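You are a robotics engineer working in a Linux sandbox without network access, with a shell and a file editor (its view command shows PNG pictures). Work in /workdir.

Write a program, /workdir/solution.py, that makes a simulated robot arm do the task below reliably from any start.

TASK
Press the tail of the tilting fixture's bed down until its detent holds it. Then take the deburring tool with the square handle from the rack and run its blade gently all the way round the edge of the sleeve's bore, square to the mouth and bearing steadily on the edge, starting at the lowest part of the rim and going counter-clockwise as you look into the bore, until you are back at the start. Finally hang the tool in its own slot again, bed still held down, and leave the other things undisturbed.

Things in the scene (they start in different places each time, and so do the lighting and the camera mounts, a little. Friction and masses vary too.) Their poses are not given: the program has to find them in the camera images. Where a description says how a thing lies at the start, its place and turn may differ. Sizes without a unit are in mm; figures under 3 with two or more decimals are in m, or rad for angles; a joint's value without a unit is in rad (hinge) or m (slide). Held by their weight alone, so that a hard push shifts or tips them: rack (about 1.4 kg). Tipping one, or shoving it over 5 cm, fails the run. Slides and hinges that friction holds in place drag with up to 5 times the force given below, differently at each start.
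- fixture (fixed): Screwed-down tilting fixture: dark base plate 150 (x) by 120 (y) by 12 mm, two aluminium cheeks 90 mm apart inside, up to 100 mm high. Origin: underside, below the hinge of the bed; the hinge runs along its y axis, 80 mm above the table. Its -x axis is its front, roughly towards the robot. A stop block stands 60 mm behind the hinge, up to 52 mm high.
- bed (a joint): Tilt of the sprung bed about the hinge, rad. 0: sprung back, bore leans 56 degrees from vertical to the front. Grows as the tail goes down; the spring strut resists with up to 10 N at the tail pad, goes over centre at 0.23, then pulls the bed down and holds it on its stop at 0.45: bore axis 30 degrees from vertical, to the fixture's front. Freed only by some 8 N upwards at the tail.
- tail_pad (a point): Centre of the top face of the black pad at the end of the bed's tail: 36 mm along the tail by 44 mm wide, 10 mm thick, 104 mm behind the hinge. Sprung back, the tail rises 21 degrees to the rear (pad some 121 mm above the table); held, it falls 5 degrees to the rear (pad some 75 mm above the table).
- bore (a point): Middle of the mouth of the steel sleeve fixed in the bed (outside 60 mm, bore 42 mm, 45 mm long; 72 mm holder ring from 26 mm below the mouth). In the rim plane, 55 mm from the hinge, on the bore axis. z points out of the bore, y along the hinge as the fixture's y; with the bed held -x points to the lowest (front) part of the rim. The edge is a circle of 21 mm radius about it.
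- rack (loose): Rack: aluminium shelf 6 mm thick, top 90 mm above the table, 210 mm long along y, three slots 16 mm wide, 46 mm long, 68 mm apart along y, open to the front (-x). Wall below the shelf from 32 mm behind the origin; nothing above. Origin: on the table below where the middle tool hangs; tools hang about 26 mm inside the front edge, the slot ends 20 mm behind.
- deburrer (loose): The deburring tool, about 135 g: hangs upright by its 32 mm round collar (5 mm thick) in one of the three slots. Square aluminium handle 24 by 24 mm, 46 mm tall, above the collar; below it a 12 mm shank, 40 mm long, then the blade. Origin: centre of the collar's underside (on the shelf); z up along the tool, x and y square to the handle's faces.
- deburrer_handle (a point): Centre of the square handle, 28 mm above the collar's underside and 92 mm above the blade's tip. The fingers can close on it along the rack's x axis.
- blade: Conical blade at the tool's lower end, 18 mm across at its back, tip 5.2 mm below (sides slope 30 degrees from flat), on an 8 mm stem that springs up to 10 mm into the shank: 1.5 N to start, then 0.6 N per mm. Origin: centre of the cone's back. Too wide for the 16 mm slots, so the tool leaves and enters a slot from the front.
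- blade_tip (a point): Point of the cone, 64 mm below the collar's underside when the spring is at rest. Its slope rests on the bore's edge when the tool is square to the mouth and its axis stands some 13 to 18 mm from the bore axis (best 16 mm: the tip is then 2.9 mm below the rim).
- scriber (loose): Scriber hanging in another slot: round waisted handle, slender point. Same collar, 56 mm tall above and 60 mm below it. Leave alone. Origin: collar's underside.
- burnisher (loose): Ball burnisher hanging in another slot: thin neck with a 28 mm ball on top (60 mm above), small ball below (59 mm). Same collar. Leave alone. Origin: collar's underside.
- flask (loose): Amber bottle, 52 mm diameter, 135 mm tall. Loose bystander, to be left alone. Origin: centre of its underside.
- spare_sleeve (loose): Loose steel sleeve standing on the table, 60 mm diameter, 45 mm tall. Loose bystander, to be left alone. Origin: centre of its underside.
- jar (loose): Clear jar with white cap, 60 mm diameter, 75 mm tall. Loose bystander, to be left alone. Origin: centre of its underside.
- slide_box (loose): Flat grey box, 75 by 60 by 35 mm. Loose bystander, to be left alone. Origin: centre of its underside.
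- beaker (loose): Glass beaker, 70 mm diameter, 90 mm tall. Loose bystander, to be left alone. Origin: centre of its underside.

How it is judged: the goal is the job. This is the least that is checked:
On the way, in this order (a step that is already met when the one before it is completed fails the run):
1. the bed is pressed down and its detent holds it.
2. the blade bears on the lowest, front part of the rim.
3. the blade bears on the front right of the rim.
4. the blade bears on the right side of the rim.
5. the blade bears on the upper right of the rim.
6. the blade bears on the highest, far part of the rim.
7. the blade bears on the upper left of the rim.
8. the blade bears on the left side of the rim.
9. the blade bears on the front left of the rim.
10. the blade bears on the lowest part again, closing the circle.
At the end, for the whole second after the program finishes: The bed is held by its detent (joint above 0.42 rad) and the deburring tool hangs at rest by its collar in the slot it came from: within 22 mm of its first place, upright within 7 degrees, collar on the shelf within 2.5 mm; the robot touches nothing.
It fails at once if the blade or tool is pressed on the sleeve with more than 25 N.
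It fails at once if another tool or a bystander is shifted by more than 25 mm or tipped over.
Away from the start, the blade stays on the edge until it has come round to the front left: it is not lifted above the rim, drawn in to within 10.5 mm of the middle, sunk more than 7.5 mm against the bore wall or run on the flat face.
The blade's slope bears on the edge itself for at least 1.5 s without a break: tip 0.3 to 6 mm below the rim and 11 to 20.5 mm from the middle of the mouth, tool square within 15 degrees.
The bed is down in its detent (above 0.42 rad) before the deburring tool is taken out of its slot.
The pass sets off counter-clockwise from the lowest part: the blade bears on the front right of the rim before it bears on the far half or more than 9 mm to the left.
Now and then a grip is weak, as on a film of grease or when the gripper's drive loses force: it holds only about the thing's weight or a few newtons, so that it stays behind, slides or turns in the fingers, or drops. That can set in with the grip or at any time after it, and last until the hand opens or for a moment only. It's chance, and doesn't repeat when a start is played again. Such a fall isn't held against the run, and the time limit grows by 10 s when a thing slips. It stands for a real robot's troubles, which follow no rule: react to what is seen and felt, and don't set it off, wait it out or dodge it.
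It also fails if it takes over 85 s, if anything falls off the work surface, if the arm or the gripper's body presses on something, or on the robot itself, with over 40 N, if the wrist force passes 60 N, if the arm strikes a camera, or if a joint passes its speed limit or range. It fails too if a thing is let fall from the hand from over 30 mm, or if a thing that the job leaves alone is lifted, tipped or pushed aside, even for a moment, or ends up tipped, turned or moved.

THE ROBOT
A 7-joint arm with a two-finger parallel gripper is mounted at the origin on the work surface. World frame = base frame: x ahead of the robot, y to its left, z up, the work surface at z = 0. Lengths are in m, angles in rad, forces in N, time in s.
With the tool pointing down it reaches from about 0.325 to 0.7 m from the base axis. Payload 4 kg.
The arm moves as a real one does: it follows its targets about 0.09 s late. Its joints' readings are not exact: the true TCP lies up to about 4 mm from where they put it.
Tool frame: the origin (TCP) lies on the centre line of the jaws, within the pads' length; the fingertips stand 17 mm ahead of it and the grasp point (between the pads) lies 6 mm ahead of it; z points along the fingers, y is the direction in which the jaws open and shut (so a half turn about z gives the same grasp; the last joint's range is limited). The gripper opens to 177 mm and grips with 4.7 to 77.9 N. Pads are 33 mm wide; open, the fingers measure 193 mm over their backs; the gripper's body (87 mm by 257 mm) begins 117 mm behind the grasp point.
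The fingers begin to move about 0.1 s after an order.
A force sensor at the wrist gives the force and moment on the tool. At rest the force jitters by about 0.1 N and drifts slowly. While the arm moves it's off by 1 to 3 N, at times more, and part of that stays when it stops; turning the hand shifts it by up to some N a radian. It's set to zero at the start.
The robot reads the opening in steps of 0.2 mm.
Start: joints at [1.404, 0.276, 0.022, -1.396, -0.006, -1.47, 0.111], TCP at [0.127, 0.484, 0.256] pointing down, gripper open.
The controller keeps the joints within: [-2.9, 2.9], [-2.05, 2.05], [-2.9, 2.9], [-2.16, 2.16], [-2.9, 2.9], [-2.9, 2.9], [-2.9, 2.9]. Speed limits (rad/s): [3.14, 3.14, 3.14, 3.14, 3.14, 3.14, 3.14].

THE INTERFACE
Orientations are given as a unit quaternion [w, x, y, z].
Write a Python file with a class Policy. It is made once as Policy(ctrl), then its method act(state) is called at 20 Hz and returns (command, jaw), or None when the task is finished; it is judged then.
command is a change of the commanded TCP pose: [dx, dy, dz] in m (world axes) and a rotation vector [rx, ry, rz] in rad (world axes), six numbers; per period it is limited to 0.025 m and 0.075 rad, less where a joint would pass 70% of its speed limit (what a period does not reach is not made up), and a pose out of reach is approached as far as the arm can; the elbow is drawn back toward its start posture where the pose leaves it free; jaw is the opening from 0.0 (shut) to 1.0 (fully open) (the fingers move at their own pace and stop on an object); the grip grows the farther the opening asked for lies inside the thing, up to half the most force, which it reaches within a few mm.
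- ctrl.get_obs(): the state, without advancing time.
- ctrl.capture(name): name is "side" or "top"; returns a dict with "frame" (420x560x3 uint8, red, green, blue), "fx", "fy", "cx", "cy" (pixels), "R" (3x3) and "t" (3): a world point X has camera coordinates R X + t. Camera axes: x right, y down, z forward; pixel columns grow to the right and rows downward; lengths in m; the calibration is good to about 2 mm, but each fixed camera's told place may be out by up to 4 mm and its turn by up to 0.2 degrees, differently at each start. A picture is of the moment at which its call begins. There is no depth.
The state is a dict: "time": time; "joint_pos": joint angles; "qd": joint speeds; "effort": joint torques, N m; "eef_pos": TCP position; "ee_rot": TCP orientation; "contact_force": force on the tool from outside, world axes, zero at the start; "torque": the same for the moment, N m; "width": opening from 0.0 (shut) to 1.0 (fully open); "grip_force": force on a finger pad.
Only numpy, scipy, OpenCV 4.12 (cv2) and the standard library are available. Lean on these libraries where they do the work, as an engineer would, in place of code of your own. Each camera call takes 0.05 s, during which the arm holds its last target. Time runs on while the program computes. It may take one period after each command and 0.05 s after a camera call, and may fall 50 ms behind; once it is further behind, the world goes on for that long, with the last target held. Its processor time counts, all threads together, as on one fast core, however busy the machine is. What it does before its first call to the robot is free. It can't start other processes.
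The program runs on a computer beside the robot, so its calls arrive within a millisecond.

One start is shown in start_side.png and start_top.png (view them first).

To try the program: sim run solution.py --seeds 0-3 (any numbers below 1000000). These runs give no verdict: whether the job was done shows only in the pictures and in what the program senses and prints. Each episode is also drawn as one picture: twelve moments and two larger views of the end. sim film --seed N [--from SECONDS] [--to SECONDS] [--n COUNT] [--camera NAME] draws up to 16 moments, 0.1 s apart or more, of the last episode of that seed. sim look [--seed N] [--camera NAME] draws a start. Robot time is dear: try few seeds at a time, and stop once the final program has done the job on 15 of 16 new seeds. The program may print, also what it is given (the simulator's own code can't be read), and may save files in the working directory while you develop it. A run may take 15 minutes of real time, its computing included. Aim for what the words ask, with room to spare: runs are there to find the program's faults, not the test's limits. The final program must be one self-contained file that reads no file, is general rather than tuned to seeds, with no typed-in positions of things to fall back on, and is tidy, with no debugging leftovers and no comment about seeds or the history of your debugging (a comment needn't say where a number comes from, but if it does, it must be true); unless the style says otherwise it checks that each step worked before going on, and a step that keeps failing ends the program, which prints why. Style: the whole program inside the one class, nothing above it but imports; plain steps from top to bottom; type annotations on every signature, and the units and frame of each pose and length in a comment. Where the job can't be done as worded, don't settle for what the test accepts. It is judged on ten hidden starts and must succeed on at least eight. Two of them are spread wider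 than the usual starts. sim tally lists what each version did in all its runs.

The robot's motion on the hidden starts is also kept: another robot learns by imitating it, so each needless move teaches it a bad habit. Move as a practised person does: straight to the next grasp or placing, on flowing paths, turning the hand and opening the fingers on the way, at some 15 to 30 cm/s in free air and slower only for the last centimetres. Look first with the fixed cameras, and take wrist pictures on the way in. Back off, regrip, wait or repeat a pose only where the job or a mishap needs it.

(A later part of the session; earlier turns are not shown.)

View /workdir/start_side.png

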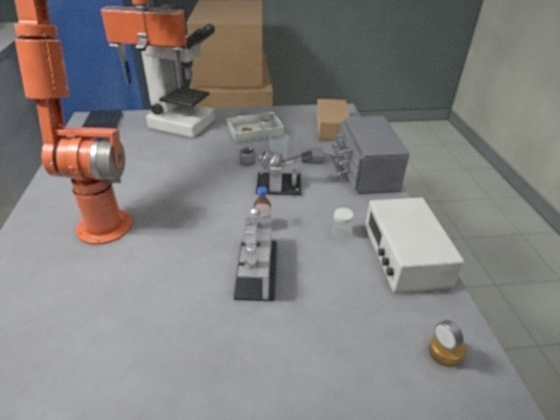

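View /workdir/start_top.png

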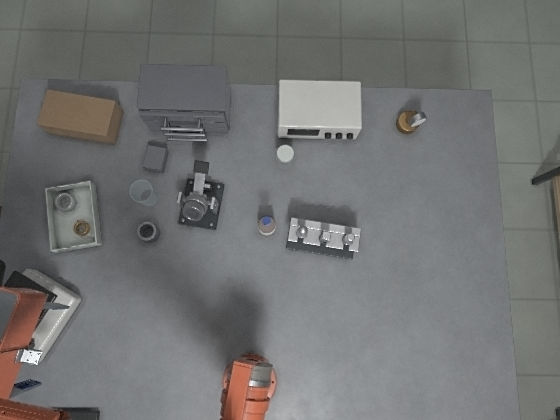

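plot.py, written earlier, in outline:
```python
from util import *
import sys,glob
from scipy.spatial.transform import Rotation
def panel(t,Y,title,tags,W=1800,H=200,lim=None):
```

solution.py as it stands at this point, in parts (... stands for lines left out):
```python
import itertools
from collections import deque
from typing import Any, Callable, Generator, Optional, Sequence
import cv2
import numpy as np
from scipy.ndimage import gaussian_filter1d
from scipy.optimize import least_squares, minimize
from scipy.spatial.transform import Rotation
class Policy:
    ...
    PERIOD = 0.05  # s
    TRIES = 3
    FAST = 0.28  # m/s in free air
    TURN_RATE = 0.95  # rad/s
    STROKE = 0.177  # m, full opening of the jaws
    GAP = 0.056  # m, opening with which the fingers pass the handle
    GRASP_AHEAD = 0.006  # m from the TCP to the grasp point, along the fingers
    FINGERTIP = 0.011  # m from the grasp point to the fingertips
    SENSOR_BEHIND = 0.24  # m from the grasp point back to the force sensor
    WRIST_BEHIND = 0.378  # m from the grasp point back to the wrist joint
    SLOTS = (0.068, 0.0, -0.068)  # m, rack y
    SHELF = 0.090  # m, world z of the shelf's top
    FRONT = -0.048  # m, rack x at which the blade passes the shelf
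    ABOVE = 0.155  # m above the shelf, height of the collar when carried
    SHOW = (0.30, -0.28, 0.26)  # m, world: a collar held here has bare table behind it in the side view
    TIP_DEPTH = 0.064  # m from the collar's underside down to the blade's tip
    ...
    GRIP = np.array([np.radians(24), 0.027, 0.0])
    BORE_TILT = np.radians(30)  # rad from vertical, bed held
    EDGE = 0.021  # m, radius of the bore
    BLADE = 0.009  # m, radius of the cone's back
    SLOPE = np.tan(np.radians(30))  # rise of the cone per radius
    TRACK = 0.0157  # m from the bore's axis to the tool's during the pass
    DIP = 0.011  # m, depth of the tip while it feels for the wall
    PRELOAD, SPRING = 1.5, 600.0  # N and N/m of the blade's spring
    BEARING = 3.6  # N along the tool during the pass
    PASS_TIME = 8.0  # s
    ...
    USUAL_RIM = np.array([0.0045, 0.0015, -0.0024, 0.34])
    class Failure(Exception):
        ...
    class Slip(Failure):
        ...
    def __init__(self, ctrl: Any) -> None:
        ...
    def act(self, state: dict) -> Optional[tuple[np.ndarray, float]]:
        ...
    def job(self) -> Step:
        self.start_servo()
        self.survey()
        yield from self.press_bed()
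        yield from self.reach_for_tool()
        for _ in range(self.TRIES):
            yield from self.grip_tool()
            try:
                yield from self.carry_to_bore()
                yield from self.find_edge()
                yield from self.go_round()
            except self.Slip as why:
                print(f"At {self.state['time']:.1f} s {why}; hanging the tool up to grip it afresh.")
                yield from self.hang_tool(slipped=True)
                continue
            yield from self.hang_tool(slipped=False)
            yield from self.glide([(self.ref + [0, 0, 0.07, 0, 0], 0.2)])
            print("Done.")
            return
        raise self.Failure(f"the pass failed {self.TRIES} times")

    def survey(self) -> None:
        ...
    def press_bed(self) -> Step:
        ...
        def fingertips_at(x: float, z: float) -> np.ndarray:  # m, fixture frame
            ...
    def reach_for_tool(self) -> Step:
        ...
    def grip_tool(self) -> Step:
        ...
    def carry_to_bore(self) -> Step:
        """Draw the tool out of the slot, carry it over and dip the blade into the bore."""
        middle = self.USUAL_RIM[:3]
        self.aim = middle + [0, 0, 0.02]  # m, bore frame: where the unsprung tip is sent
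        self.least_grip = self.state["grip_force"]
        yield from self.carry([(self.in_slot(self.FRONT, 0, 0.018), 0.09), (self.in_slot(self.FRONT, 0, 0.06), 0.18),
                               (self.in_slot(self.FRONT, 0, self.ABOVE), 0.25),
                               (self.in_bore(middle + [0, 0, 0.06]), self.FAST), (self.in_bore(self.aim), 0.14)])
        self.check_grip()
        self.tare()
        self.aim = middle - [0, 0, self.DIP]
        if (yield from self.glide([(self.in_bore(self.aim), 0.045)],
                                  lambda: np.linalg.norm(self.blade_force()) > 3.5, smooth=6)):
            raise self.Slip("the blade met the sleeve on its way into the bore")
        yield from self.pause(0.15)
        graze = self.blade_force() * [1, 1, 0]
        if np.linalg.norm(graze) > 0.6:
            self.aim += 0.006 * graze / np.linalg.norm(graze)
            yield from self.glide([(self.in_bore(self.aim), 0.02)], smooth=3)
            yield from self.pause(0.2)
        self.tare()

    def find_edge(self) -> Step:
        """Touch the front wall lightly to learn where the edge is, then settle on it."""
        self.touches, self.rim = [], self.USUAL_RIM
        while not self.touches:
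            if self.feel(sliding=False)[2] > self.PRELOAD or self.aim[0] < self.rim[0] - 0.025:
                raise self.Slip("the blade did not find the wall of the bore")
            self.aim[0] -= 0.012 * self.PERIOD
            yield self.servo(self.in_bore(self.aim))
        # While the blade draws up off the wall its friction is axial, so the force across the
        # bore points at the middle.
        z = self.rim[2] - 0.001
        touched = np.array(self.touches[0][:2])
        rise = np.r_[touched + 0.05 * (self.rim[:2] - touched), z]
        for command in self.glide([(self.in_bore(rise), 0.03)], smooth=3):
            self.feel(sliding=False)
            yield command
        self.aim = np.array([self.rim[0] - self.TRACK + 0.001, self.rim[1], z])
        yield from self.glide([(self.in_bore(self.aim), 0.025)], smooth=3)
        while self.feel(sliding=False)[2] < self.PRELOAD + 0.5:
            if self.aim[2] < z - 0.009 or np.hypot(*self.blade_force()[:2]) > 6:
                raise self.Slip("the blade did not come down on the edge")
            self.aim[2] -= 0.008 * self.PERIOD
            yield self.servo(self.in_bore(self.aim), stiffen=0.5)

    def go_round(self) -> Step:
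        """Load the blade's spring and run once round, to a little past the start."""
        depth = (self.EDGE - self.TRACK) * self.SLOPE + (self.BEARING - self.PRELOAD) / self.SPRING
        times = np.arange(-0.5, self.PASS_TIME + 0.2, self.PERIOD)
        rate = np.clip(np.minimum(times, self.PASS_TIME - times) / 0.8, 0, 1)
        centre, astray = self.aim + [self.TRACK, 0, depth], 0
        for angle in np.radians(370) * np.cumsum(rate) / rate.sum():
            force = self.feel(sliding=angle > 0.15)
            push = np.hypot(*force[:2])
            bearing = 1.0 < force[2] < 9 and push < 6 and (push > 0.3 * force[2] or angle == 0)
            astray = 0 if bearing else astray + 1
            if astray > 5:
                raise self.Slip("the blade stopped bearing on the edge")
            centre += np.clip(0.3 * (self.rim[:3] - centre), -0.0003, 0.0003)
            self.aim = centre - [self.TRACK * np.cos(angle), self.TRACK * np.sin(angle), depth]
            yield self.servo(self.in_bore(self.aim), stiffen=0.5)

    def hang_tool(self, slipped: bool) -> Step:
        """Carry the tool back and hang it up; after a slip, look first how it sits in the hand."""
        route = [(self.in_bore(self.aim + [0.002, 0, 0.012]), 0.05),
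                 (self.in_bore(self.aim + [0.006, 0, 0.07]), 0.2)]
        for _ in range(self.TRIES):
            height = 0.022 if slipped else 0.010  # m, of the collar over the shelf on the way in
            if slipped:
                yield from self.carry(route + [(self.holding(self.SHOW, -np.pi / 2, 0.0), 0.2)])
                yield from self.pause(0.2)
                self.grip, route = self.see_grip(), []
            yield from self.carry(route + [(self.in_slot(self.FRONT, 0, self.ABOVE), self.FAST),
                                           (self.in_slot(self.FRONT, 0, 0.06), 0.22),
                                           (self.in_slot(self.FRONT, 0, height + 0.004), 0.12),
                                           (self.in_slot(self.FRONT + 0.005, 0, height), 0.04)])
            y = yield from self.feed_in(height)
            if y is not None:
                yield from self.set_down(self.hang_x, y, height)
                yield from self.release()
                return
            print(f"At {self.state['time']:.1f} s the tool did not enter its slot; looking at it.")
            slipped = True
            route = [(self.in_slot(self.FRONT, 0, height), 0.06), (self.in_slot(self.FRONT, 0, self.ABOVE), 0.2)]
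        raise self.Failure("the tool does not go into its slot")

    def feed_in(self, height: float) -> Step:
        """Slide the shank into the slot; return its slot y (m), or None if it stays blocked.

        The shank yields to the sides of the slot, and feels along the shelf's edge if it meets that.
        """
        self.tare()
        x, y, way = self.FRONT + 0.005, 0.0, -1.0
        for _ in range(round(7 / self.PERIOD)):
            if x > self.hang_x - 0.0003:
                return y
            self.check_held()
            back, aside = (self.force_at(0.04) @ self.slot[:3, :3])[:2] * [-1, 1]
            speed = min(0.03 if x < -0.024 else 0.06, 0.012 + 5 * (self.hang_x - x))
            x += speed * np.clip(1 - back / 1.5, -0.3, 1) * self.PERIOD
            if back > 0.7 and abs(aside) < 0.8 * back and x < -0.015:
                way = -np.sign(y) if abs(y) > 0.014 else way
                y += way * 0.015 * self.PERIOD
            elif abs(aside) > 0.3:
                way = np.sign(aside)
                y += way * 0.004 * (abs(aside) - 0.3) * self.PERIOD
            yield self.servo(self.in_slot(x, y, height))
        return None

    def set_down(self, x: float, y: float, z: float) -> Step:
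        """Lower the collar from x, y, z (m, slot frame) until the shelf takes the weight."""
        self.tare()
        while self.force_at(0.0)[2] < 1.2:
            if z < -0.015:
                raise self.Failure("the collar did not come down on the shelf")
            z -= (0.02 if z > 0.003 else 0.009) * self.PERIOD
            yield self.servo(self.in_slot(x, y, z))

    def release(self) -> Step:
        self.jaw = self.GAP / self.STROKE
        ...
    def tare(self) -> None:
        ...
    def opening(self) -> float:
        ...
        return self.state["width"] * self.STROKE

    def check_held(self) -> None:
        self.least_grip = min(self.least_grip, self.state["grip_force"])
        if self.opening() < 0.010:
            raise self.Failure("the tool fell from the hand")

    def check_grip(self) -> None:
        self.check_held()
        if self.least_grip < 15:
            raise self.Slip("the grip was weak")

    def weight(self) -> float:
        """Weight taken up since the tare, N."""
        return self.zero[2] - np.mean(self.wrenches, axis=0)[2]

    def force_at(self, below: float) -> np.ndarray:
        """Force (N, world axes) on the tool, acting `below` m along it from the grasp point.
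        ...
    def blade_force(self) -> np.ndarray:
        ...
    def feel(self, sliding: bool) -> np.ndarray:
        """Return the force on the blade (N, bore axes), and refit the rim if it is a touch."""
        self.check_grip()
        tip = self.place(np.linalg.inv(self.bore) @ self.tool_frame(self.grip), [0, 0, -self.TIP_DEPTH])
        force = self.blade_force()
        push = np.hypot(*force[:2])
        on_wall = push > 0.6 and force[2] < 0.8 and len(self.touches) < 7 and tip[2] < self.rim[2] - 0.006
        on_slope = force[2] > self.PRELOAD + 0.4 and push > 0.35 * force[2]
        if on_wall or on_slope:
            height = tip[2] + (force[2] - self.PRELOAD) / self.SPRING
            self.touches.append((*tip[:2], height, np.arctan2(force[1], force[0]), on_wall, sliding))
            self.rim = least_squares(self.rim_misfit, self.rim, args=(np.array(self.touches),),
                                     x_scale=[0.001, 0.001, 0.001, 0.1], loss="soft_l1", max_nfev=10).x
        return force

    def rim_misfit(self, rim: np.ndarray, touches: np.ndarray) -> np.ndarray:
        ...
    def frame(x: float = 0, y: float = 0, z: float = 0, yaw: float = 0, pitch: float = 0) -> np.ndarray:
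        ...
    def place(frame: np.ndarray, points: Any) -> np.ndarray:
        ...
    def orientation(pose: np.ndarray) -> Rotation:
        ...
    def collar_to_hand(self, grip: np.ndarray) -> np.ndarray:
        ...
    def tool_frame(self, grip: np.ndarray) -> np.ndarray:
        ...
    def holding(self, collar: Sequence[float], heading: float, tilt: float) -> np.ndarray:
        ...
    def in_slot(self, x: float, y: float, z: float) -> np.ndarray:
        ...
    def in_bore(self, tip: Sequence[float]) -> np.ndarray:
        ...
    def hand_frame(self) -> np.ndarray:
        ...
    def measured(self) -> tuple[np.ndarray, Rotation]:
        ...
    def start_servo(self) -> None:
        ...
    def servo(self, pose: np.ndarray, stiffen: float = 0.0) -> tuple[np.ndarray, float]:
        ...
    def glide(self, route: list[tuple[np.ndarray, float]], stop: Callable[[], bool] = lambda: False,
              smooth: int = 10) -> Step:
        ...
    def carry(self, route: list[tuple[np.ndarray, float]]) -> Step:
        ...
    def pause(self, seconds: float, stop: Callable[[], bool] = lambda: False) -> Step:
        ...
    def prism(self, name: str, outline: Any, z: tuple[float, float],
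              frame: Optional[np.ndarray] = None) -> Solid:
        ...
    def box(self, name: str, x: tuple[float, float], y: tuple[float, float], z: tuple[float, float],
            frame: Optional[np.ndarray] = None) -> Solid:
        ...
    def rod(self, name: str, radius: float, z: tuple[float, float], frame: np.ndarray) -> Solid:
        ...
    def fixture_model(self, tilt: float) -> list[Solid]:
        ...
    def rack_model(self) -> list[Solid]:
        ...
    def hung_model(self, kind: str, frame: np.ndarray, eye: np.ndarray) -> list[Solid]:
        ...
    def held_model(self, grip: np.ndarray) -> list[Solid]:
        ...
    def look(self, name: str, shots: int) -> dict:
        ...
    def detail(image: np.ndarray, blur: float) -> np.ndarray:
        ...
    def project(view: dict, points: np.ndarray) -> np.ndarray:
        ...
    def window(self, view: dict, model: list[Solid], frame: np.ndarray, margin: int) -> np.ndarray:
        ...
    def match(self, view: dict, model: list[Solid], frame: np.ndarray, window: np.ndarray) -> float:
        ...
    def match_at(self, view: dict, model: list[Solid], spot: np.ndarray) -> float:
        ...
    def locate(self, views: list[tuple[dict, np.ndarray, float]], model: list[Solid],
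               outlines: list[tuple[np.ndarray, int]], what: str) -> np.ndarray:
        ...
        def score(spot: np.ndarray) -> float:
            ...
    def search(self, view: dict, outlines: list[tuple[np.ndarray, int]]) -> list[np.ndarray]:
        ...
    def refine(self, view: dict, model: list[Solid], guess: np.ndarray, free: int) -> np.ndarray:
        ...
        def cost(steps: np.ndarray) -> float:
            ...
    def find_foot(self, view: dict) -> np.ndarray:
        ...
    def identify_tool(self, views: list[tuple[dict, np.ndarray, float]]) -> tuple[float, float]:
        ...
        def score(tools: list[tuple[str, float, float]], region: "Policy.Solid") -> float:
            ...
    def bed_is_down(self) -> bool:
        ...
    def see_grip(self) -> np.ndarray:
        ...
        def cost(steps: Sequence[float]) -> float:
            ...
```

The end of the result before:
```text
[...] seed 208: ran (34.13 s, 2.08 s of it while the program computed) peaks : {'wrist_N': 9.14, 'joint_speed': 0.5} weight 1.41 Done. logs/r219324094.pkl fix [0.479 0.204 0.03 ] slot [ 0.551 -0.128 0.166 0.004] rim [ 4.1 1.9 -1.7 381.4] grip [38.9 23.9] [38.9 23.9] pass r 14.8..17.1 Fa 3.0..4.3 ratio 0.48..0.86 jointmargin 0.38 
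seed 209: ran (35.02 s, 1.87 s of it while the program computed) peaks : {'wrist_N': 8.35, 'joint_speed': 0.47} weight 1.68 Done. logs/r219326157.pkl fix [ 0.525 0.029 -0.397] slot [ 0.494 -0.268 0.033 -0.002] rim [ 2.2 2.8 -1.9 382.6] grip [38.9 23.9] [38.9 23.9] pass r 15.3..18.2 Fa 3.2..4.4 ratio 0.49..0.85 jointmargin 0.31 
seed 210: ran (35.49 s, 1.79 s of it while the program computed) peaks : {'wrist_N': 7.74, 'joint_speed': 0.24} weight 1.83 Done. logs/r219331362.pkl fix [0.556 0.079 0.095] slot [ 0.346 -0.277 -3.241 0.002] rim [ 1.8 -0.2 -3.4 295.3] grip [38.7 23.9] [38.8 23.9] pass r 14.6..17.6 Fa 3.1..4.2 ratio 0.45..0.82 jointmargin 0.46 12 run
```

```bash
cd /workdir; cat > endchk.py <<'E'
from plot import *
F=[f for f in sorted(glob.glob('logs/r*.pkl')) if f>=sys.argv[1]];ims=[]
for f in F:
    log,pics,info=pickle.load(open(f,'rb'));row=[]
    for a,b in((0,-2),(2,-1)):
        c=pics[a][2];g=lambda x:x['frame'].astype(np.float32).mean(2);A,B=g(c),g(pics[b][2]);B=B*np.median(A)/np.median(B)
        im=np.clip(np.dstack([B,B,A])*1.2,0,255).astype(np.uint8)
        if a==0: im=im[125:275,110:430]
        else:
            u,v=proj(c,info['slot'][:3,3]).astype(int);im=cv2.resize(im[v-50:v+50,u-43:u+44],(130,150),interpolation=cv2.INTER_CUBIC)
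        row.append(im)
    ims.append(np.hstack(row))
ims+=[ims[0]*0]*(-len(ims)%3);cv2.imwrite('/tmp/a.png',cv2.resize(np.vstack([np.hstack(ims[i:i+3]) for i in range(0,len(ims),3)]),None,fx=1.4,fy=1.4,interpolation=cv2.INTER_CUBIC))
o=[]
for f in(F[1],F[-1]):
    log=pickle.load(open(f,'rb'))[0];g=lambda k:np.array([l[k] for l in log]);t=g('time');P=g('eef_pos');v=np.r_[0,np.linalg.norm(np.diff(P,axis=0),axis=1)/np.diff(t)]
    o+=[panel(t,np.c_[v,P[:,2]],'speed,z',g('tag'),H=250),panel(t,g('contact_force'),'F',g('tag'))]
cv2.imwrite('/tmp/b.png',np.vstack(o))
E
python3 endchk.py logs/r21925
```

View /tmp/a.png

View /tmp/b.png

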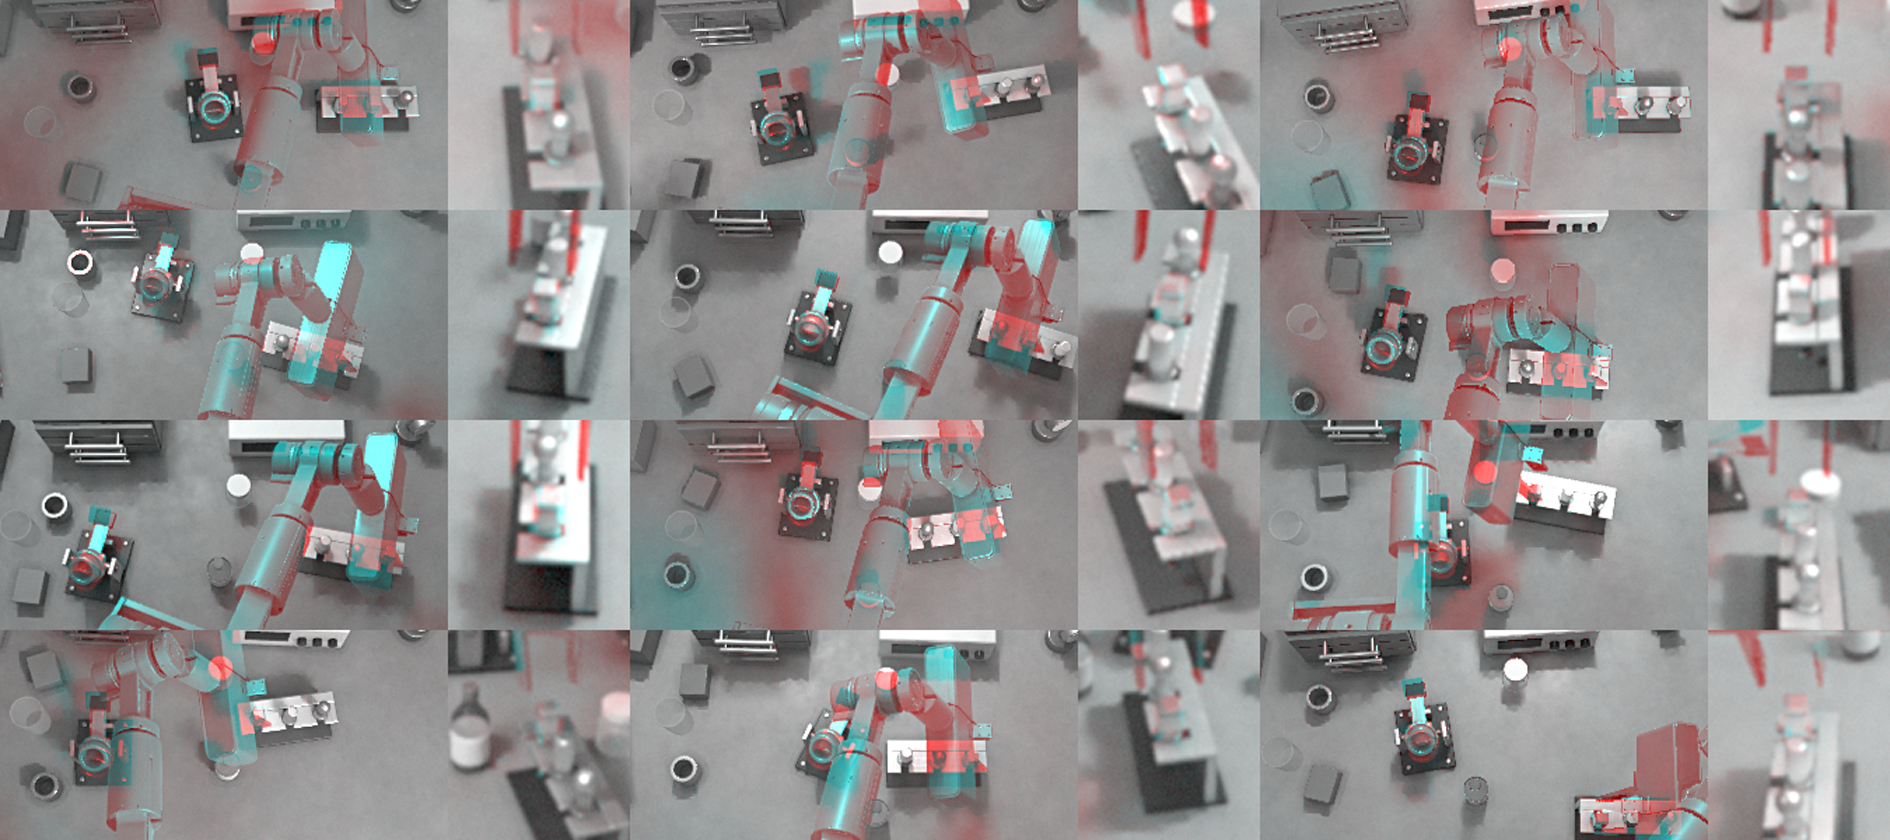

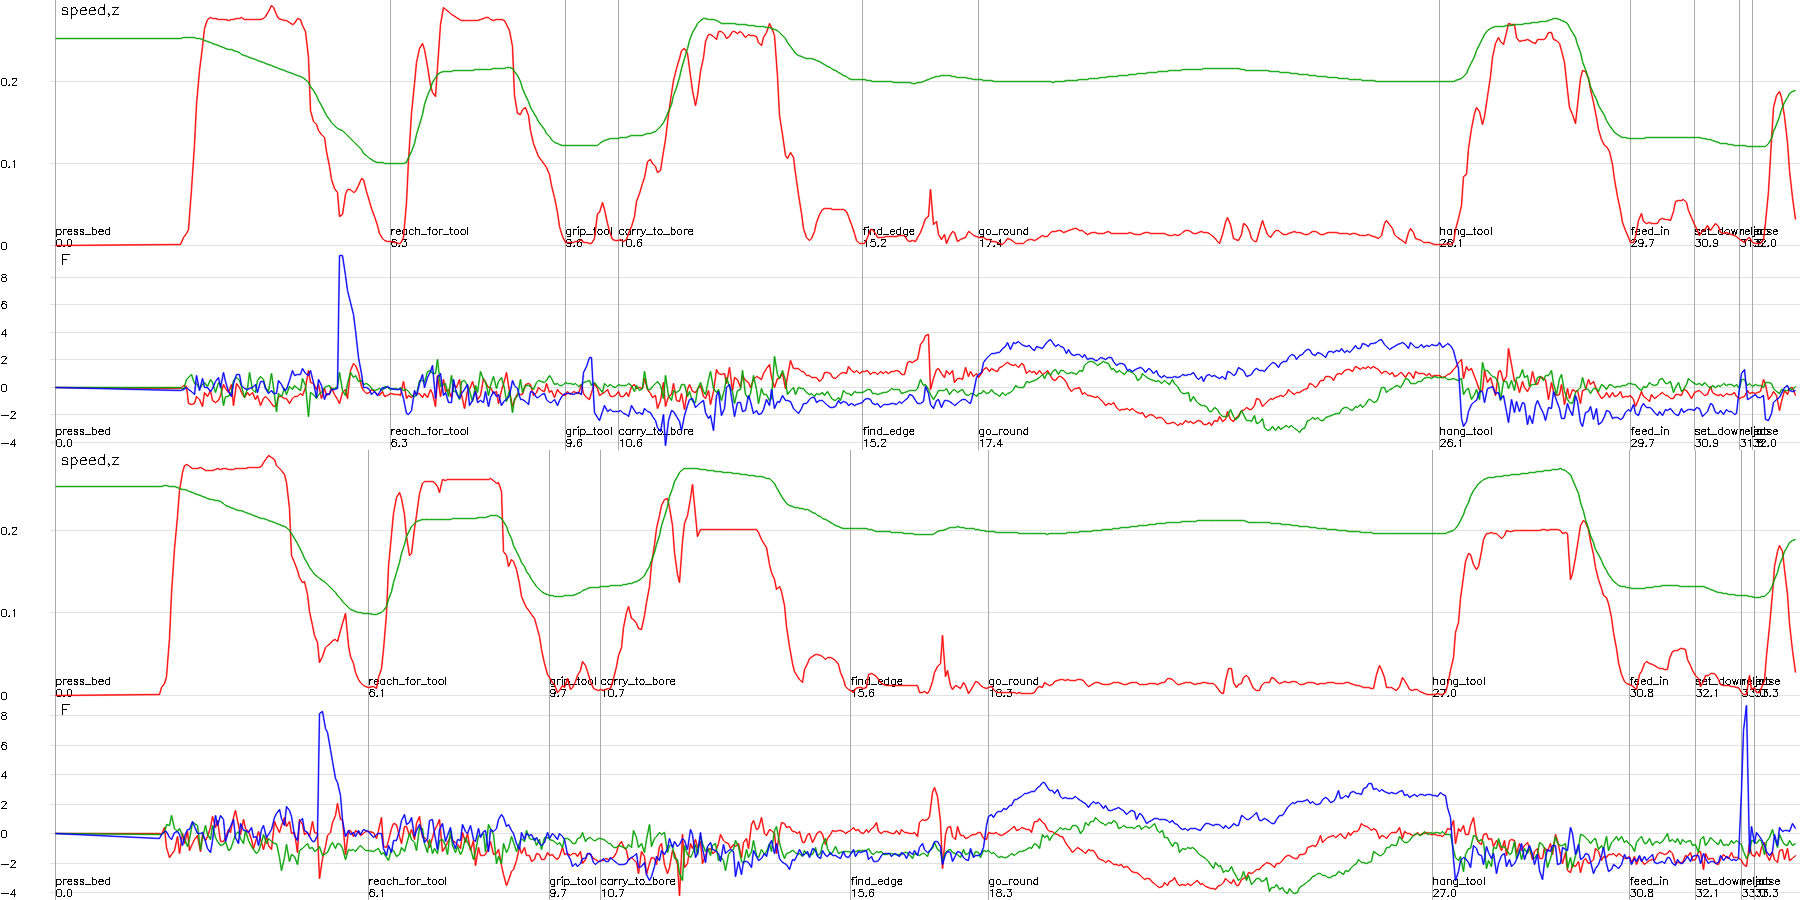

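```bash
cd /workdir; python3 - <<'E'
s=open('solution.py').read()
def rep(a,b):
    global s
    assert a in s,a
    s=s.replace(a,b)
rep('''        route = [(self.in_bore(self.aim + [0.002, 0, 0.012]), 0.05),
                 (self.in_bore(self.aim + [0.006, 0, 0.07]), 0.2)]
''','''        out_of_bore = [([0.002, 0, 0.012], 0.05), ([0.006, 0, 0.07], 0.2)]  # m in bore axes, m/s
        route = [(self.ref + np.r_[self.bore[:3, :3] @ step, 0, 0], speed) for step, speed in out_of_bore]
''')
rep('''        self.check_grip()
        self.tare()
''','''        if self.least_grip < 15:
            raise self.Slip("the grip was weak")
        self.tare()
''')
rep('''    def check_grip(self) -> None:
        self.check_held()
        if self.least_grip < 15:
            raise self.Slip("the grip was weak")

''','')
rep("        self.check_grip()\n","        self.check_held()\n")
rep('''            yield self.servo(self.in_slot(x, y, z))

    def release''','''            yield self.servo(self.in_slot(x, y, z))
        yield self.servo(self.in_slot(x, y, z + 0.001))  # take back what the arm's lag would add

    def release''')
rep('did not enter its slot; looking at it.','did not enter its slot.')
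rep('''        centre, astray = self.aim + [self.TRACK, 0, depth], 0
''','''        centre = self.aim + [self.TRACK, 0, depth]  # m, bore frame; eases over to the fitted rim
        loads, astray = [], 0
''')
rep('''            astray = 0 if bearing else astray + 1
''','''            loads += [force[2]] if angle > 0 else []
            astray = 0 if bearing else astray + 1
''')
rep('''            yield self.servo(self.in_bore(self.aim), stiffen=0.5)

    def hang_tool''','''            yield self.servo(self.in_bore(self.aim), stiffen=0.5)
        print(f"The blade went round the edge, bearing with {min(loads):.1f} to {max(loads):.1f} N.")

    def hang_tool''')
rep('print("Done.")','print("The tool hangs in its slot again.")')
open('solution.py','w').write(s)
E
cat solution.py; awk 'length>115' solution.py
```

```text
import itertools
from collections import deque
from typing import Any, Callable, Generator, Optional, Sequence

import cv2
import numpy as np
from scipy.ndimage import gaussian_filter1d
from scipy.optimize import least_squares, minimize
from scipy.spatial.transform import Rotation


class Policy:
    """Latch the tilting bed, deburr the edge of its bore and hang the tool up again.

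    Lengths are in m, angles in rad and forces in N, unless a comment says otherwise.
    A frame is a 4x4 matrix from its own axes to the world's.
    A hand pose is [x, y, z, heading, lean]: the grasp point in the world, the heading of
    the (always level) jaw axis, and the turn about that axis away from pointing down.
    """

    Step = Generator[tuple[np.ndarray, float], None, Any]  # yields one command per period
    Solid = tuple[str, np.ndarray]  # name and the (2, n, 3) corners of a prism's two ends, m

    PERIOD = 0.05  # s
    TRIES = 3
    FAST = 0.28  # m/s in free air
    TURN_RATE = 0.95  # rad/s
    STROKE = 0.177  # m, full opening of the jaws
    GAP = 0.056  # m, opening with which the fingers pass the handle
    GRASP_AHEAD = 0.006  # m from the TCP to the grasp point, along the fingers
    FINGERTIP = 0.011  # m from the grasp point to the fingertips
    SENSOR_BEHIND = 0.24  # m from the grasp point back to the force sensor
    WRIST_BEHIND = 0.378  # m from the grasp point back to the wrist joint

    SLOTS = (0.068, 0.0, -0.068)  # m, rack y
    SHELF = 0.090  # m, world z of the shelf's top
    FRONT = -0.048  # m, rack x at which the blade passes the shelf
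    ABOVE = 0.155  # m above the shelf, height of the collar when carried
    SHOW = (0.30, -0.28, 0.26)  # m, world: a collar held here has bare table behind it in the side view
    TIP_DEPTH = 0.064  # m from the collar's underside down to the blade's tip
    # How the tool sits in the hand: its slant to the fingers (rad), and how far the grasp point
    # lies above the collar's underside and off the tool's axis (m). In line with the fingers the
    # tool could not be brought square to a bore near the robot: the elbow would reach its limit.
    GRIP = np.array([np.radians(24), 0.027, 0.0])

    BORE_TILT = np.radians(30)  # rad from vertical, bed held
    EDGE = 0.021  # m, radius of the bore
    BLADE = 0.009  # m, radius of the cone's back
    SLOPE = np.tan(np.radians(30))  # rise of the cone per radius
    TRACK = 0.0157  # m from the bore's axis to the tool's during the pass
    DIP = 0.011  # m, depth of the tip while it feels for the wall
    PRELOAD, SPRING = 1.5, 600.0  # N and N/m of the blade's spring
    BEARING = 3.6  # N along the tool during the pass
    PASS_TIME = 8.0  # s
    # A rim is the middle of the mouth as the arm feels it (m, in the bore frame that the cameras
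    # give) and the blade's angle of friction (rad). This one is about the mean that the arm feels.
    USUAL_RIM = np.array([0.0045, 0.0015, -0.0024, 0.34])

    class Failure(Exception):
        """The job cannot go on."""

    class Slip(Failure):
        """The tool is still in the hand, but does not sit or bear as it should."""

    def __init__(self, ctrl: Any) -> None:
        self.ctrl = ctrl
        self.jaw = 1.0
        self.steps = self.job()

    def act(self, state: dict) -> Optional[tuple[np.ndarray, float]]:
        self.state = state
        try:
            return next(self.steps, None)
        except self.Failure as why:
            print(f"Stopped at {state['time']:.1f} s: {why}.")
            return None

    # ------------------------------------------------------------------ the job

    def job(self) -> Step:
        self.start_servo()
        self.survey()
        yield from self.press_bed()
        yield from self.reach_for_tool()
        for _ in range(self.TRIES):
            yield from self.grip_tool()
            try:
                yield from self.carry_to_bore()
                yield from self.find_edge()
                yield from self.go_round()
            except self.Slip as why:
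                print(f"At {self.state['time']:.1f} s {why}; hanging the tool up to grip it afresh.")
                yield from self.hang_tool(slipped=True)
                continue
            yield from self.hang_tool(slipped=False)
            yield from self.glide([(self.ref + [0, 0, 0.07, 0, 0], 0.2)])
            print("The tool hangs in its slot again.")
            return
        raise self.Failure(f"the pass failed {self.TRIES} times")

    def survey(self) -> None:
        """Find the fixture, the rack and the deburring tool in the fixed cameras."""
        top, side = self.look("top", 2), self.look("side", 2)

        rack = self.rack_model()
        outlines = [(dict(rack)["plate"][1, [3, 0]], -1), (dict(rack)["shelf"][1], 1)]
        for y in self.SLOTS:
            rack += self.hung_model("scriber", self.frame(0, y, self.SHELF), top["eye"])
        rack_top = self.locate([(top, np.zeros(3), 1.0)], rack, outlines, "rack")
        nearby = [rack_top + [dx, dy, 0] for dx in (-0.006, 0, 0.006) for dy in (-0.008, 0, 0.008)]
        rack_side = self.refine(side, rack, max(nearby, key=lambda spot: self.match_at(side, rack, spot)), 2)

        fixture = self.fixture_model(0.0)
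        shades = {"plate": -1, "pad": -1, "cheek": 1, "tail": 1}
        outlines = [(corners[1], shades[name]) for name, corners in fixture if name in shades]
        views = [(top, np.zeros(3), 1.0), (side, rack_side - rack_top, 0.5)]
        fixture_top = self.locate(views, fixture, outlines, "fixture")

        # The cameras' mounts are a little out. The robot's foot shows by how much for the top
        # one, and the rack then shows it for the side one.
        top_error = np.r_[self.find_foot(top), 0.0]
        self.side_shift = self.frame(*(rack_side - rack_top + top_error)[:2])  # world to side view's world
        x, y, self.fixture_yaw = fixture_top - top_error
        self.fixture = self.frame(x, y, 0, self.fixture_yaw)
        self.bore = self.fixture @ self.frame(z=0.080, pitch=-self.BORE_TILT) @ self.frame(z=0.055)
        x, y, rack_yaw = rack_top - top_error
        slot_y, self.hang_x = self.identify_tool([(top, rack_top, 1.0), (side, rack_side, 0.5)])
        self.slot = self.frame(x, y, 0, rack_yaw) @ self.frame(0, slot_y, self.SHELF)

        # The hand leans to the rack's left, unless that brings the wrist too near the base.
        self.grip = self.GRIP
        wrist = self.place(self.slot, [self.FRONT, self.WRIST_BEHIND * np.sin(self.GRIP[0]), 0])
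        self.lean_right = np.hypot(*wrist[:2]) < 0.385
        self.rack_heading = rack_yaw - np.pi * self.lean_right

    def press_bed(self) -> Step:
        """Push the tail pad over centre with the shut fingers, following its arc."""
        far = np.hypot(*self.place(self.fixture, [0.1, 0, 0])[:2]) > 0.72
        heading, lean = (-np.pi / 2, 0.14) if far or self.lean_right else (0.0, 0.0)

        def fingertips_at(x: float, z: float) -> np.ndarray:  # m, fixture frame
            grasp = self.place(self.fixture, [x - lean * self.FINGERTIP, 0, z + self.FINGERTIP])
            return np.r_[grasp, self.fixture_yaw + heading, lean]

        self.jaw = 0.0
        route = [(fingertips_at(0.088, 0.185), self.FAST)]
        for bottom in (0.084, 0.081, 0.078):
            route += [(fingertips_at(0.096, 0.140), 0.16), (fingertips_at(0.103, 0.100), 0.06),
                      (fingertips_at(0.104, bottom), 0.06)]
            if (yield from self.glide(route, lambda: self.state["contact_force"][2] > 30)):
                raise self.Failure("the tail of the bed does not give way")
            yield from self.pause(0.1)
            if self.bed_is_down():
                return
            route = []
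        raise self.Failure("the bed does not stay down")

    def reach_for_tool(self) -> Step:
        """Rise off the pad and bring the parted fingers down over the handle."""
        self.jaw = self.GAP / self.STROKE
        route = [(self.ref + [0, 0, 0.11, 0, 0], 0.25), (self.in_slot(self.hang_x, 0, 0.095), self.FAST),
                 (self.in_slot(self.hang_x, 0, 0.045), 0.2), (self.in_slot(self.hang_x, 0, 0), 0.09)]
        if (yield from self.glide(route, lambda: self.state["contact_force"][2] > 12)):
            raise self.Failure("the fingers met something on the way to the handle")

    def grip_tool(self) -> Step:
        """Close on the handle and lift the collar off the shelf; the tool's weight must follow."""
        self.grip = self.GRIP
        for _ in range(self.TRIES):
            seat = self.in_slot(self.hang_x, 0, 0)
            if not np.allclose(self.ref, seat):
                yield from self.glide([(seat, 0.06)])
            self.jaw = 0.0
            yield from self.pause(0.15)
            self.tare()
            yield from self.pause(1.0, lambda: self.state["grip_force"] > 30)
            if not 0.022 < self.opening() < 0.028:
                raise self.Failure(f"the fingers closed to {self.opening():.3f} m, not on the square handle")
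            if self.state["grip_force"] > 30:
                yield from self.glide([(self.in_slot(self.hang_x, 0, 0.009), 0.04)], smooth=4)
                yield from self.pause(0.25)
                if self.state["grip_force"] > 30 and self.weight() > 0.8:
                    return
                yield from self.set_down(self.hang_x, 0, 0.009)
            print(f"At {self.state['time']:.1f} s the grip did not hold; gripping again.")
            yield from self.release()
        raise self.Failure("the fingers cannot hold the tool")

    def carry_to_bore(self) -> Step:
        """Draw the tool out of the slot, carry it over and dip the blade into the bore."""
        middle = self.USUAL_RIM[:3]
        self.aim = middle + [0, 0, 0.02]  # m, bore frame: where the unsprung tip is sent
        self.least_grip = self.state["grip_force"]
        yield from self.carry([(self.in_slot(self.FRONT, 0, 0.018), 0.09), (self.in_slot(self.FRONT, 0, 0.06), 0.18),
                               (self.in_slot(self.FRONT, 0, self.ABOVE), 0.25),
                               (self.in_bore(middle + [0, 0, 0.06]), self.FAST), (self.in_bore(self.aim), 0.14)])
        if self.least_grip < 15:
            raise self.Slip("the grip was weak")
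        self.tare()
        self.aim = middle - [0, 0, self.DIP]
        if (yield from self.glide([(self.in_bore(self.aim), 0.045)],
                                  lambda: np.linalg.norm(self.blade_force()) > 3.5, smooth=6)):
            raise self.Slip("the blade met the sleeve on its way into the bore")
        yield from self.pause(0.15)
        graze = self.blade_force() * [1, 1, 0]
        if np.linalg.norm(graze) > 0.6:
            self.aim += 0.006 * graze / np.linalg.norm(graze)
            yield from self.glide([(self.in_bore(self.aim), 0.02)], smooth=3)
            yield from self.pause(0.2)
        self.tare()

    def find_edge(self) -> Step:
        """Touch the front wall lightly to learn where the edge is, then settle on it."""
        self.touches, self.rim = [], self.USUAL_RIM
        while not self.touches:
            if self.feel(sliding=False)[2] > self.PRELOAD or self.aim[0] < self.rim[0] - 0.025:
                raise self.Slip("the blade did not find the wall of the bore")
            self.aim[0] -= 0.012 * self.PERIOD
            yield self.servo(self.in_bore(self.aim))
        # While the blade draws up off the wall its friction is axial, so the force across the
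        # bore points at the middle.
        z = self.rim[2] - 0.001
        touched = np.array(self.touches[0][:2])
        rise = np.r_[touched + 0.05 * (self.rim[:2] - touched), z]
        for command in self.glide([(self.in_bore(rise), 0.03)], smooth=3):
            self.feel(sliding=False)
            yield command
        self.aim = np.array([self.rim[0] - self.TRACK + 0.001, self.rim[1], z])
        yield from self.glide([(self.in_bore(self.aim), 0.025)], smooth=3)
        while self.feel(sliding=False)[2] < self.PRELOAD + 0.5:
            if self.aim[2] < z - 0.009 or np.hypot(*self.blade_force()[:2]) > 6:
                raise self.Slip("the blade did not come down on the edge")
            self.aim[2] -= 0.008 * self.PERIOD
            yield self.servo(self.in_bore(self.aim), stiffen=0.5)

    def go_round(self) -> Step:
        """Load the blade's spring and run once round, to a little past the start."""
        depth = (self.EDGE - self.TRACK) * self.SLOPE + (self.BEARING - self.PRELOAD) / self.SPRING
        times = np.arange(-0.5, self.PASS_TIME + 0.2, self.PERIOD)
        rate = np.clip(np.minimum(times, self.PASS_TIME - times) / 0.8, 0, 1)
        centre = self.aim + [self.TRACK, 0, depth]  # m, bore frame; eases over to the fitted rim
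        loads, astray = [], 0
        for angle in np.radians(370) * np.cumsum(rate) / rate.sum():
            force = self.feel(sliding=angle > 0.15)
            push = np.hypot(*force[:2])
            bearing = 1.0 < force[2] < 9 and push < 6 and (push > 0.3 * force[2] or angle == 0)
            loads += [force[2]] if angle > 0 else []
            astray = 0 if bearing else astray + 1
            if astray > 5:
                raise self.Slip("the blade stopped bearing on the edge")
            centre += np.clip(0.3 * (self.rim[:3] - centre), -0.0003, 0.0003)
            self.aim = centre - [self.TRACK * np.cos(angle), self.TRACK * np.sin(angle), depth]
            yield self.servo(self.in_bore(self.aim), stiffen=0.5)
        print(f"The blade went round the edge, bearing with {min(loads):.1f} to {max(loads):.1f} N.")

    def hang_tool(self, slipped: bool) -> Step:
        """Carry the tool back and hang it up; after a slip, look first how it sits in the hand."""
        out_of_bore = [([0.002, 0, 0.012], 0.05), ([0.006, 0, 0.07], 0.2)]  # m in bore axes, m/s
        route = [(self.ref + np.r_[self.bore[:3, :3] @ step, 0, 0], speed) for step, speed in out_of_bore]
        for _ in range(self.TRIES):
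            height = 0.022 if slipped else 0.010  # m, of the collar over the shelf on the way in
            if slipped:
                yield from self.carry(route + [(self.holding(self.SHOW, -np.pi / 2, 0.0), 0.2)])
                yield from self.pause(0.2)
                self.grip, route = self.see_grip(), []
            yield from self.carry(route + [(self.in_slot(self.FRONT, 0, self.ABOVE), self.FAST),
                                           (self.in_slot(self.FRONT, 0, 0.06), 0.22),
                                           (self.in_slot(self.FRONT, 0, height + 0.004), 0.12),
                                           (self.in_slot(self.FRONT + 0.005, 0, height), 0.04)])
            y = yield from self.feed_in(height)
            if y is not None:
                yield from self.set_down(self.hang_x, y, height)
                yield from self.release()
                return
            print(f"At {self.state['time']:.1f} s the tool did not enter its slot.")
            slipped = True
            route = [(self.in_slot(self.FRONT, 0, height), 0.06), (self.in_slot(self.FRONT, 0, self.ABOVE), 0.2)]
< truncated lines 278-495 >
...in z]) / 1000
        return name, corners if frame is None else self.place(frame, corners)

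    def box(self, name: str, x: tuple[float, float], y: tuple[float, float], z: tuple[float, float],
            frame: Optional[np.ndarray] = None) -> Solid:
        return self.prism(name, [(x[0], y[0]), (x[1], y[0]), (x[1], y[1]), (x[0], y[1])], z, frame)

    def rod(self, name: str, radius: float, z: tuple[float, float], frame: np.ndarray) -> Solid:
        angles = np.linspace(0, 2 * np.pi, 16, endpoint=False)
        return self.prism(name, radius * np.c_[np.cos(angles), np.sin(angles)], z, frame)

    def fixture_model(self, tilt: float) -> list[Solid]:
        """The fixture in its own frame, bed at `tilt` rad; later solids hide earlier ones."""
        tail = self.frame(z=0.080, pitch=tilt - np.radians(20.8))
        bore = self.frame(z=0.080, pitch=tilt - np.radians(55.8))
        bolts = [self.rod("bolt", 5, (12, 15), self.frame(x, y))
                 for x in (-0.052, 0.072) for y in (-0.045, 0.045)]
        return [self.box("plate", (-65, 85), (-60, 60), (0, 12)), *bolts,
                self.box("stop", (54, 66), (-20, 20), (12, 52)),
                self.box("cheek", (-18, 18), (45, 53), (12, 100)),
                self.box("tail", (10, 87), (-15, 15), (-6, 2), tail),
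                self.box("pad", (86, 122), (-22, 22), (-6, 4), tail),
                self.rod("ring", 36, (8, 29), bore), self.rod("sleeve", 30, (29, 55), bore),
                self.rod("bore", 21, (55, 55), bore),
                self.box("cheek", (-18, 18), (-53, -45), (12, 100))]

    def rack_model(self) -> list[Solid]:
        """The empty rack in its own frame."""
        slots = [(x, 1000 * y + side) for y in self.SLOTS
                 for x, side in ((-26, 8), (20, 8), (20, -8), (-26, -8))]
        return [self.box("plate", (-40, 60), (-105, 105), (0, 8)),
                self.box("wall", (32, 44), (-105, 105), (8, 84)),
                self.prism("shelf", [(-26, -105), (44, -105), (44, 105), (-26, 105)] + slots, (84, 90))]

    def hung_model(self, kind: str, frame: np.ndarray, eye: np.ndarray) -> list[Solid]:
        """What shows of a tool above the shelf; `frame` and `eye` (m) are in the rack's frame."""
        collar = self.rod(kind + " collar", 16, (0, 5), frame)
        if kind == "deburrer":
            return [collar, self.box(kind, (-12, 12), (-12, 12), (5, 51), frame)]
        if kind == "scriber":
            return [collar, self.rod(kind, 9.5, (5, 56), frame)]
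        centre = self.place(frame, [0, 0, 0.046])
        dx, dy, dz = eye - centre
        facing = self.frame(*centre, np.arctan2(dy, dx), np.arctan2(np.hypot(dx, dy), dz))
        return [collar, self.rod("neck", 6, (5, 40), frame),
                self.rod("ball", 14, (0, 0), facing), self.rod("gleam", 8, (0, 0), facing)]

    def held_model(self, grip: np.ndarray) -> list[Solid]:
        """The deburring tool and the finger nearer the side camera, in the hand's frame."""
        tool = self.collar_to_hand(grip)
        return [self.rod("blade", 9, (-61, -58.8), tool), self.rod("stem", 4, (-58.8, -40), tool),
                self.rod("shank", 6, (-40, 0), tool), self.rod("collar", 16, (0, 5), tool),
                self.box("handle", (-12, 12), (-12, 12), (5, 51), tool),
                self.box("finger", (-16.5, 16.5), (12, 20), (-70, 11))]

    # ------------------------------------------------------------------ vision

    def look(self, name: str, shots: int) -> dict:
        """A camera's calibration and its picture as brightness and as fine detail."""
        pictures = [self.ctrl.capture(name) for _ in range(shots)]
        view = dict(pictures[0], R=np.array(pictures[0]["R"]), t=np.array(pictures[0]["t"]))
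        view["frame"] = np.mean([picture["frame"] for picture in pictures], axis=0, dtype=np.float32)
        gray = view["frame"].mean(axis=2)
        view["gray"] = gray / np.median(gray)
        view["detail"] = self.detail(view["gray"], 0.5)
        view["blur"] = {"top": 0.6, "side": 1.2}[name]  # pixels
        view["eye"] = -view["R"].T @ view["t"]  # m, world
        return view

    @staticmethod
    def detail(image: np.ndarray, blur: float) -> np.ndarray:
        image = cv2.GaussianBlur(image, (0, 0), blur)
        return image - cv2.GaussianBlur(image, (0, 0), 2.0)

    @staticmethod
    def project(view: dict, points: np.ndarray) -> np.ndarray:
        """Pixels of world points (m)."""
        local = points @ view["R"].T + view["t"]
        return local[..., :2] / local[..., 2:] * [view["fx"], view["fy"]] + [view["cx"], view["cy"]]

    def window(self, view: dict, model: list[Solid], frame: np.ndarray, margin: int) -> np.ndarray:
        """Pixel bounds [left, top, right, bottom] round a model."""
        pixels = self.project(view, self.place(frame, np.vstack([c.reshape(-1, 3) for _, c in model])))
        bounds = np.r_[pixels.min(0) - margin, pixels.max(0) + margin + 1]
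        return np.clip(bounds, 0, view["gray"].shape[::-1] * 2).astype(int)

    def match(self, view: dict, model: list[Solid], frame: np.ndarray, window: np.ndarray) -> float:
        """How much of the window's detail the model explains, each face at its best brightness."""
        left, top, right, bottom = window
        size, zoom = (right - left, bottom - top), 4
        canvas, faces = np.zeros((size[1] * zoom, size[0] * zoom), np.uint8), {}
        for name, corners in model:
            pixels = (self.project(view, self.place(frame, corners)) - [left - 0.5, top - 0.5]) * zoom - 0.5
            low, high = np.round(pixels * 16).astype(np.int32)
            along, up = np.roll(low, -1, axis=0) - low, high - low
            for i in np.flatnonzero(along[:, 0] * up[:, 1] < along[:, 1] * up[:, 0]):
                j = (i + 1) % len(low)
                face = faces.setdefault((name, 0 if len(low) == 16 else i % 2), len(faces) + 1)
                cv2.fillConvexPoly(canvas, np.array([low[i], low[j], high[j], high[i]]), face, shift=4)
            cv2.fillPoly(canvas, [high], faces.setdefault(name, len(faces) + 1), shift=4)
        masks = [cv2.resize(cv2.compare(canvas, face, cv2.CMP_EQ), size, interpolation=cv2.INTER_AREA)
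                 for face in faces.values()]
        basis = np.array([self.detail(mask / np.float32(255), view["blur"]).ravel() for mask in masks])
        seen = view["detail"][top:bottom, left:right].ravel()
        weights, noise = np.ones_like(seen), 0.05
        for _ in range(2):
            weighted = basis * weights
            shades = np.linalg.solve(weighted @ basis.T + 1e-3 * np.eye(len(basis)), weighted @ seen)
            weights = 1 / (1 + ((seen - shades.astype(np.float32) @ basis) / noise) ** 2)
        return float(np.log(weights * (1 + (seen / noise) ** 2)).sum())

    def match_at(self, view: dict, model: list[Solid], spot: np.ndarray) -> float:
        """The match of a model that stands on the table at [x, y, yaw] (world)."""
        frame = self.frame(*spot[:2], 0, spot[2])
        return self.match(view, model, frame, self.window(view, model, frame, 5))

    def locate(self, views: list[tuple[dict, np.ndarray, float]], model: list[Solid],
               outlines: list[tuple[np.ndarray, int]], what: str) -> np.ndarray:
        """[x, y, yaw] (world) of a thing in the first of the (view, offset of its world, weight)."""
        def score(spot: np.ndarray) -> float:
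            return sum(weight * self.match_at(view, model, spot + offset) for view, offset, weight in views)

        top = views[0][0]
        spots = sorted(self.search(top, outlines), key=score, reverse=True)
        others = [spot for spot in spots if np.hypot(*(spot - spots[0])[:2]) > 0.007]
        best = max((self.refine(top, model, spot, 3) for spot in spots[:1] + others[:1]), key=score)
        if self.match_at(top, model, best) < 500:
            raise self.Failure(f"the {what} is not to be seen")
        return best

    def search(self, view: dict, outlines: list[tuple[np.ndarray, int]]) -> list[np.ndarray]:
        """Likely [x, y, yaw] (world) of a thing, from its bright (+1) and dark (-1) level outlines."""
        cell, border = 0.003, 50  # m, cells
        grid = np.dstack(np.meshgrid(np.arange(0.1, 0.9, cell), np.arange(-0.75, 0.65, cell), indexing="ij"))
        points, normals, levels = [], [], []
        for corners, shade in outlines:
            ends = np.roll(corners, -1, axis=0) if len(corners) > 2 else corners[1:]
            for a, b in zip(corners, ends):
                length = np.linalg.norm(b - a)
                count = max(1, round(length / 0.006))
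                points += [(a + (b - a) * (k + 0.5) / count)[:2] for k in range(count)]
                normals += [shade * np.array([a[1] - b[1], b[0] - a[0]]) / length] * count
                levels += [round((a[2] + b[2]) / 2, 2)] * count
        slopes = {}
        for z in set(levels):
            pixels = self.project(view, np.dstack([grid, np.full(grid.shape[:2], z)]))
            plan = cv2.remap(view["gray"], pixels.astype(np.float32), None, cv2.INTER_LINEAR)
            slope = np.array([cv2.Sobel(plan, -1, 0, 1), cv2.Sobel(plan, -1, 1, 0)]) / 8
            slopes[z] = slope / (np.hypot(*slope) + 0.02)
        rows, columns = np.array(grid.shape[:2]) - 2 * border
        peaks = []
        for yaw in np.radians(np.arange(-54, 55, 3)):
            turn = self.frame(yaw=yaw)[:2, :2].T
            votes = np.zeros((rows, columns), np.float32)
            shifts = np.round(np.array(points) @ turn / cell).astype(int) + border
            for (i, j), normal, z in zip(shifts, (np.array(normals) @ turn).astype(np.float32), levels):
                for k in (0, 1):
                    votes += normal[k] * slopes[z][k, i:i + rows, j:j + columns]
            for _ in range(5):
                i, j = np.unravel_index(votes.argmax(), votes.shape)
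                peaks.append((votes[i, j], *grid[i + border, j + border], yaw))
                votes[max(i - 1, 0):i + 2, max(j - 1, 0):j + 2] = -np.inf
        return [np.array(peak[1:]) for peak in sorted(peaks, reverse=True)[:30]]

    def refine(self, view: dict, model: list[Solid], guess: np.ndarray, free: int) -> np.ndarray:
        """Best [x, y, yaw] (world) of a model near a guess, varying the first `free` of them."""
        window = self.window(view, model, self.frame(*guess[:2], 0, guess[2]), 5)
        unit = np.diag([0.003, 0.003, 0.03])[:free]

        def cost(steps: np.ndarray) -> float:
            x, y, yaw = guess + steps @ unit
            return -self.match(view, model, self.frame(x, y, 0, yaw), window)

        options = {"initial_simplex": np.vstack([np.zeros(free), np.eye(free)]), "xatol": 0.06, "fatol": np.inf}
        return guess + minimize(cost, np.zeros(free), method="Nelder-Mead", options=options).x @ unit

    def find_foot(self, view: dict) -> np.ndarray:
        """Where (m, world x and y) the top view puts the middle of the robot's orange foot."""
        foot_radius, foot_height = 0.079, 0.010  # m
        red, green = view["frame"][..., 0], view["frame"][..., 1]
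        angles = np.radians(np.r_[-120:-55:3, -24:15:3])  # the arcs that the arm leaves in view
        rays, radii = np.c_[np.cos(angles), np.sin(angles)], np.arange(0.064, 0.098, 0.0005)
        points = np.dstack([rays[:, None] * radii[:, None], np.full((len(rays), len(radii)), foot_height)])
        redness = cv2.remap((red - green) / (red + green + 20), self.project(view, points).astype(np.float32),
                            None, cv2.INTER_LINEAR)
        outline = rays * radii[gaussian_filter1d(redness, 3, order=1).argmin(axis=1), None]
        fit = least_squares(lambda middle: np.hypot(*(outline - middle).T) - foot_radius, [0.0, 0.0],
                            loss="cauchy", f_scale=0.001)
        return fit.x if np.median(np.abs(fit.fun)) < 0.0015 else np.zeros(2)

    def identify_tool(self, views: list[tuple[dict, np.ndarray, float]]) -> tuple[float, float]:
        """Rack y and x (m) of the deburring tool, from (view, rack [x, y, yaw] in it, weight)."""
        def score(tools: list[tuple[str, float, float]], region: "Policy.Solid") -> float:
            total = 0.0
            for view, (x, y, yaw), weight in views:
                rack = self.frame(x, y, 0, yaw)
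                eye = self.place(np.linalg.inv(rack), view["eye"])
                model = self.rack_model()
                for kind, along, slot in tools:
                    model += self.hung_model(kind, self.frame(along, slot, self.SHELF), eye)
                total += weight * self.match(view, model, rack, self.window(view, [region], rack, 3))
            return total

        kinds, hangs = ("deburrer", "scriber", "burnisher"), {}
        for kind, slot in itertools.product(kinds, self.SLOTS):
            region = self.box("", (-16, 16), (-12, 12), (15, 56), self.frame(0, slot, self.SHELF))
            hangs[kind, slot] = max(np.linspace(-0.006, 0.006, 7), key=lambda x: score([(kind, x, slot)], region))
        region = self.box("", (-22, 22), (-86, 86), (90, 150))
        orders = [[(kind, hangs[kind, slot], slot) for kind, slot in zip(order, self.SLOTS)]
                  for order in itertools.permutations(kinds)]
        best = max(orders, key=lambda tools: score(tools, region))
        return next((slot, along) for kind, along, slot in best if kind == "deburrer")

    def bed_is_down(self) -> bool:
        """Whether the side camera shows the bed on its stop rather than sprung back."""
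        view, fixture = self.look("side", 1), self.side_shift @ self.fixture
        models = [self.fixture_model(tilt) for tilt in (0.0, 0.45)]
        window = self.window(view, models[0] + models[1], fixture, 3)
        back, down = (self.match(view, model, fixture, window) for model in models)
        return down > back

    def see_grip(self) -> np.ndarray:
        """How the tool sits in the hand (see GRIP), seen by the side camera along the jaw axis."""
        view, hand = self.look("side", 2), self.side_shift @ self.hand_frame()
        window = self.window(view, [self.box("", (-50, 100), (-10, 10), (-10, 125))], hand, 3)
        unit = np.array([0.08, 0.005, 0.005])

        def cost(steps: Sequence[float]) -> float:
            return -self.match(view, self.held_model(self.GRIP + unit * steps), hand, window)

        guess = np.array(min(itertools.product(range(-7, 8), range(-2, 6), (-1.5, 0, 1.5)), key=cost))
        options = {"initial_simplex": guess + np.vstack([np.zeros(3), 0.7 * np.eye(3)]), "xatol": 0.05, "fatol": np.inf}
        return self.GRIP + unit * minimize(cost, guess, method="Nelder-Mead", options=options).x
        yield from self.carry([(self.in_slot(self.FRONT, 0, 0.018), 0.09), (self.in_slot(self.FRONT, 0, 0.06), 0.18),
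        options = {"initial_simplex": guess + np.vstack([np.zeros(3), 0.7 * np.eye(3)]), "xatol": 0.05, "fatol": np.inf}
```

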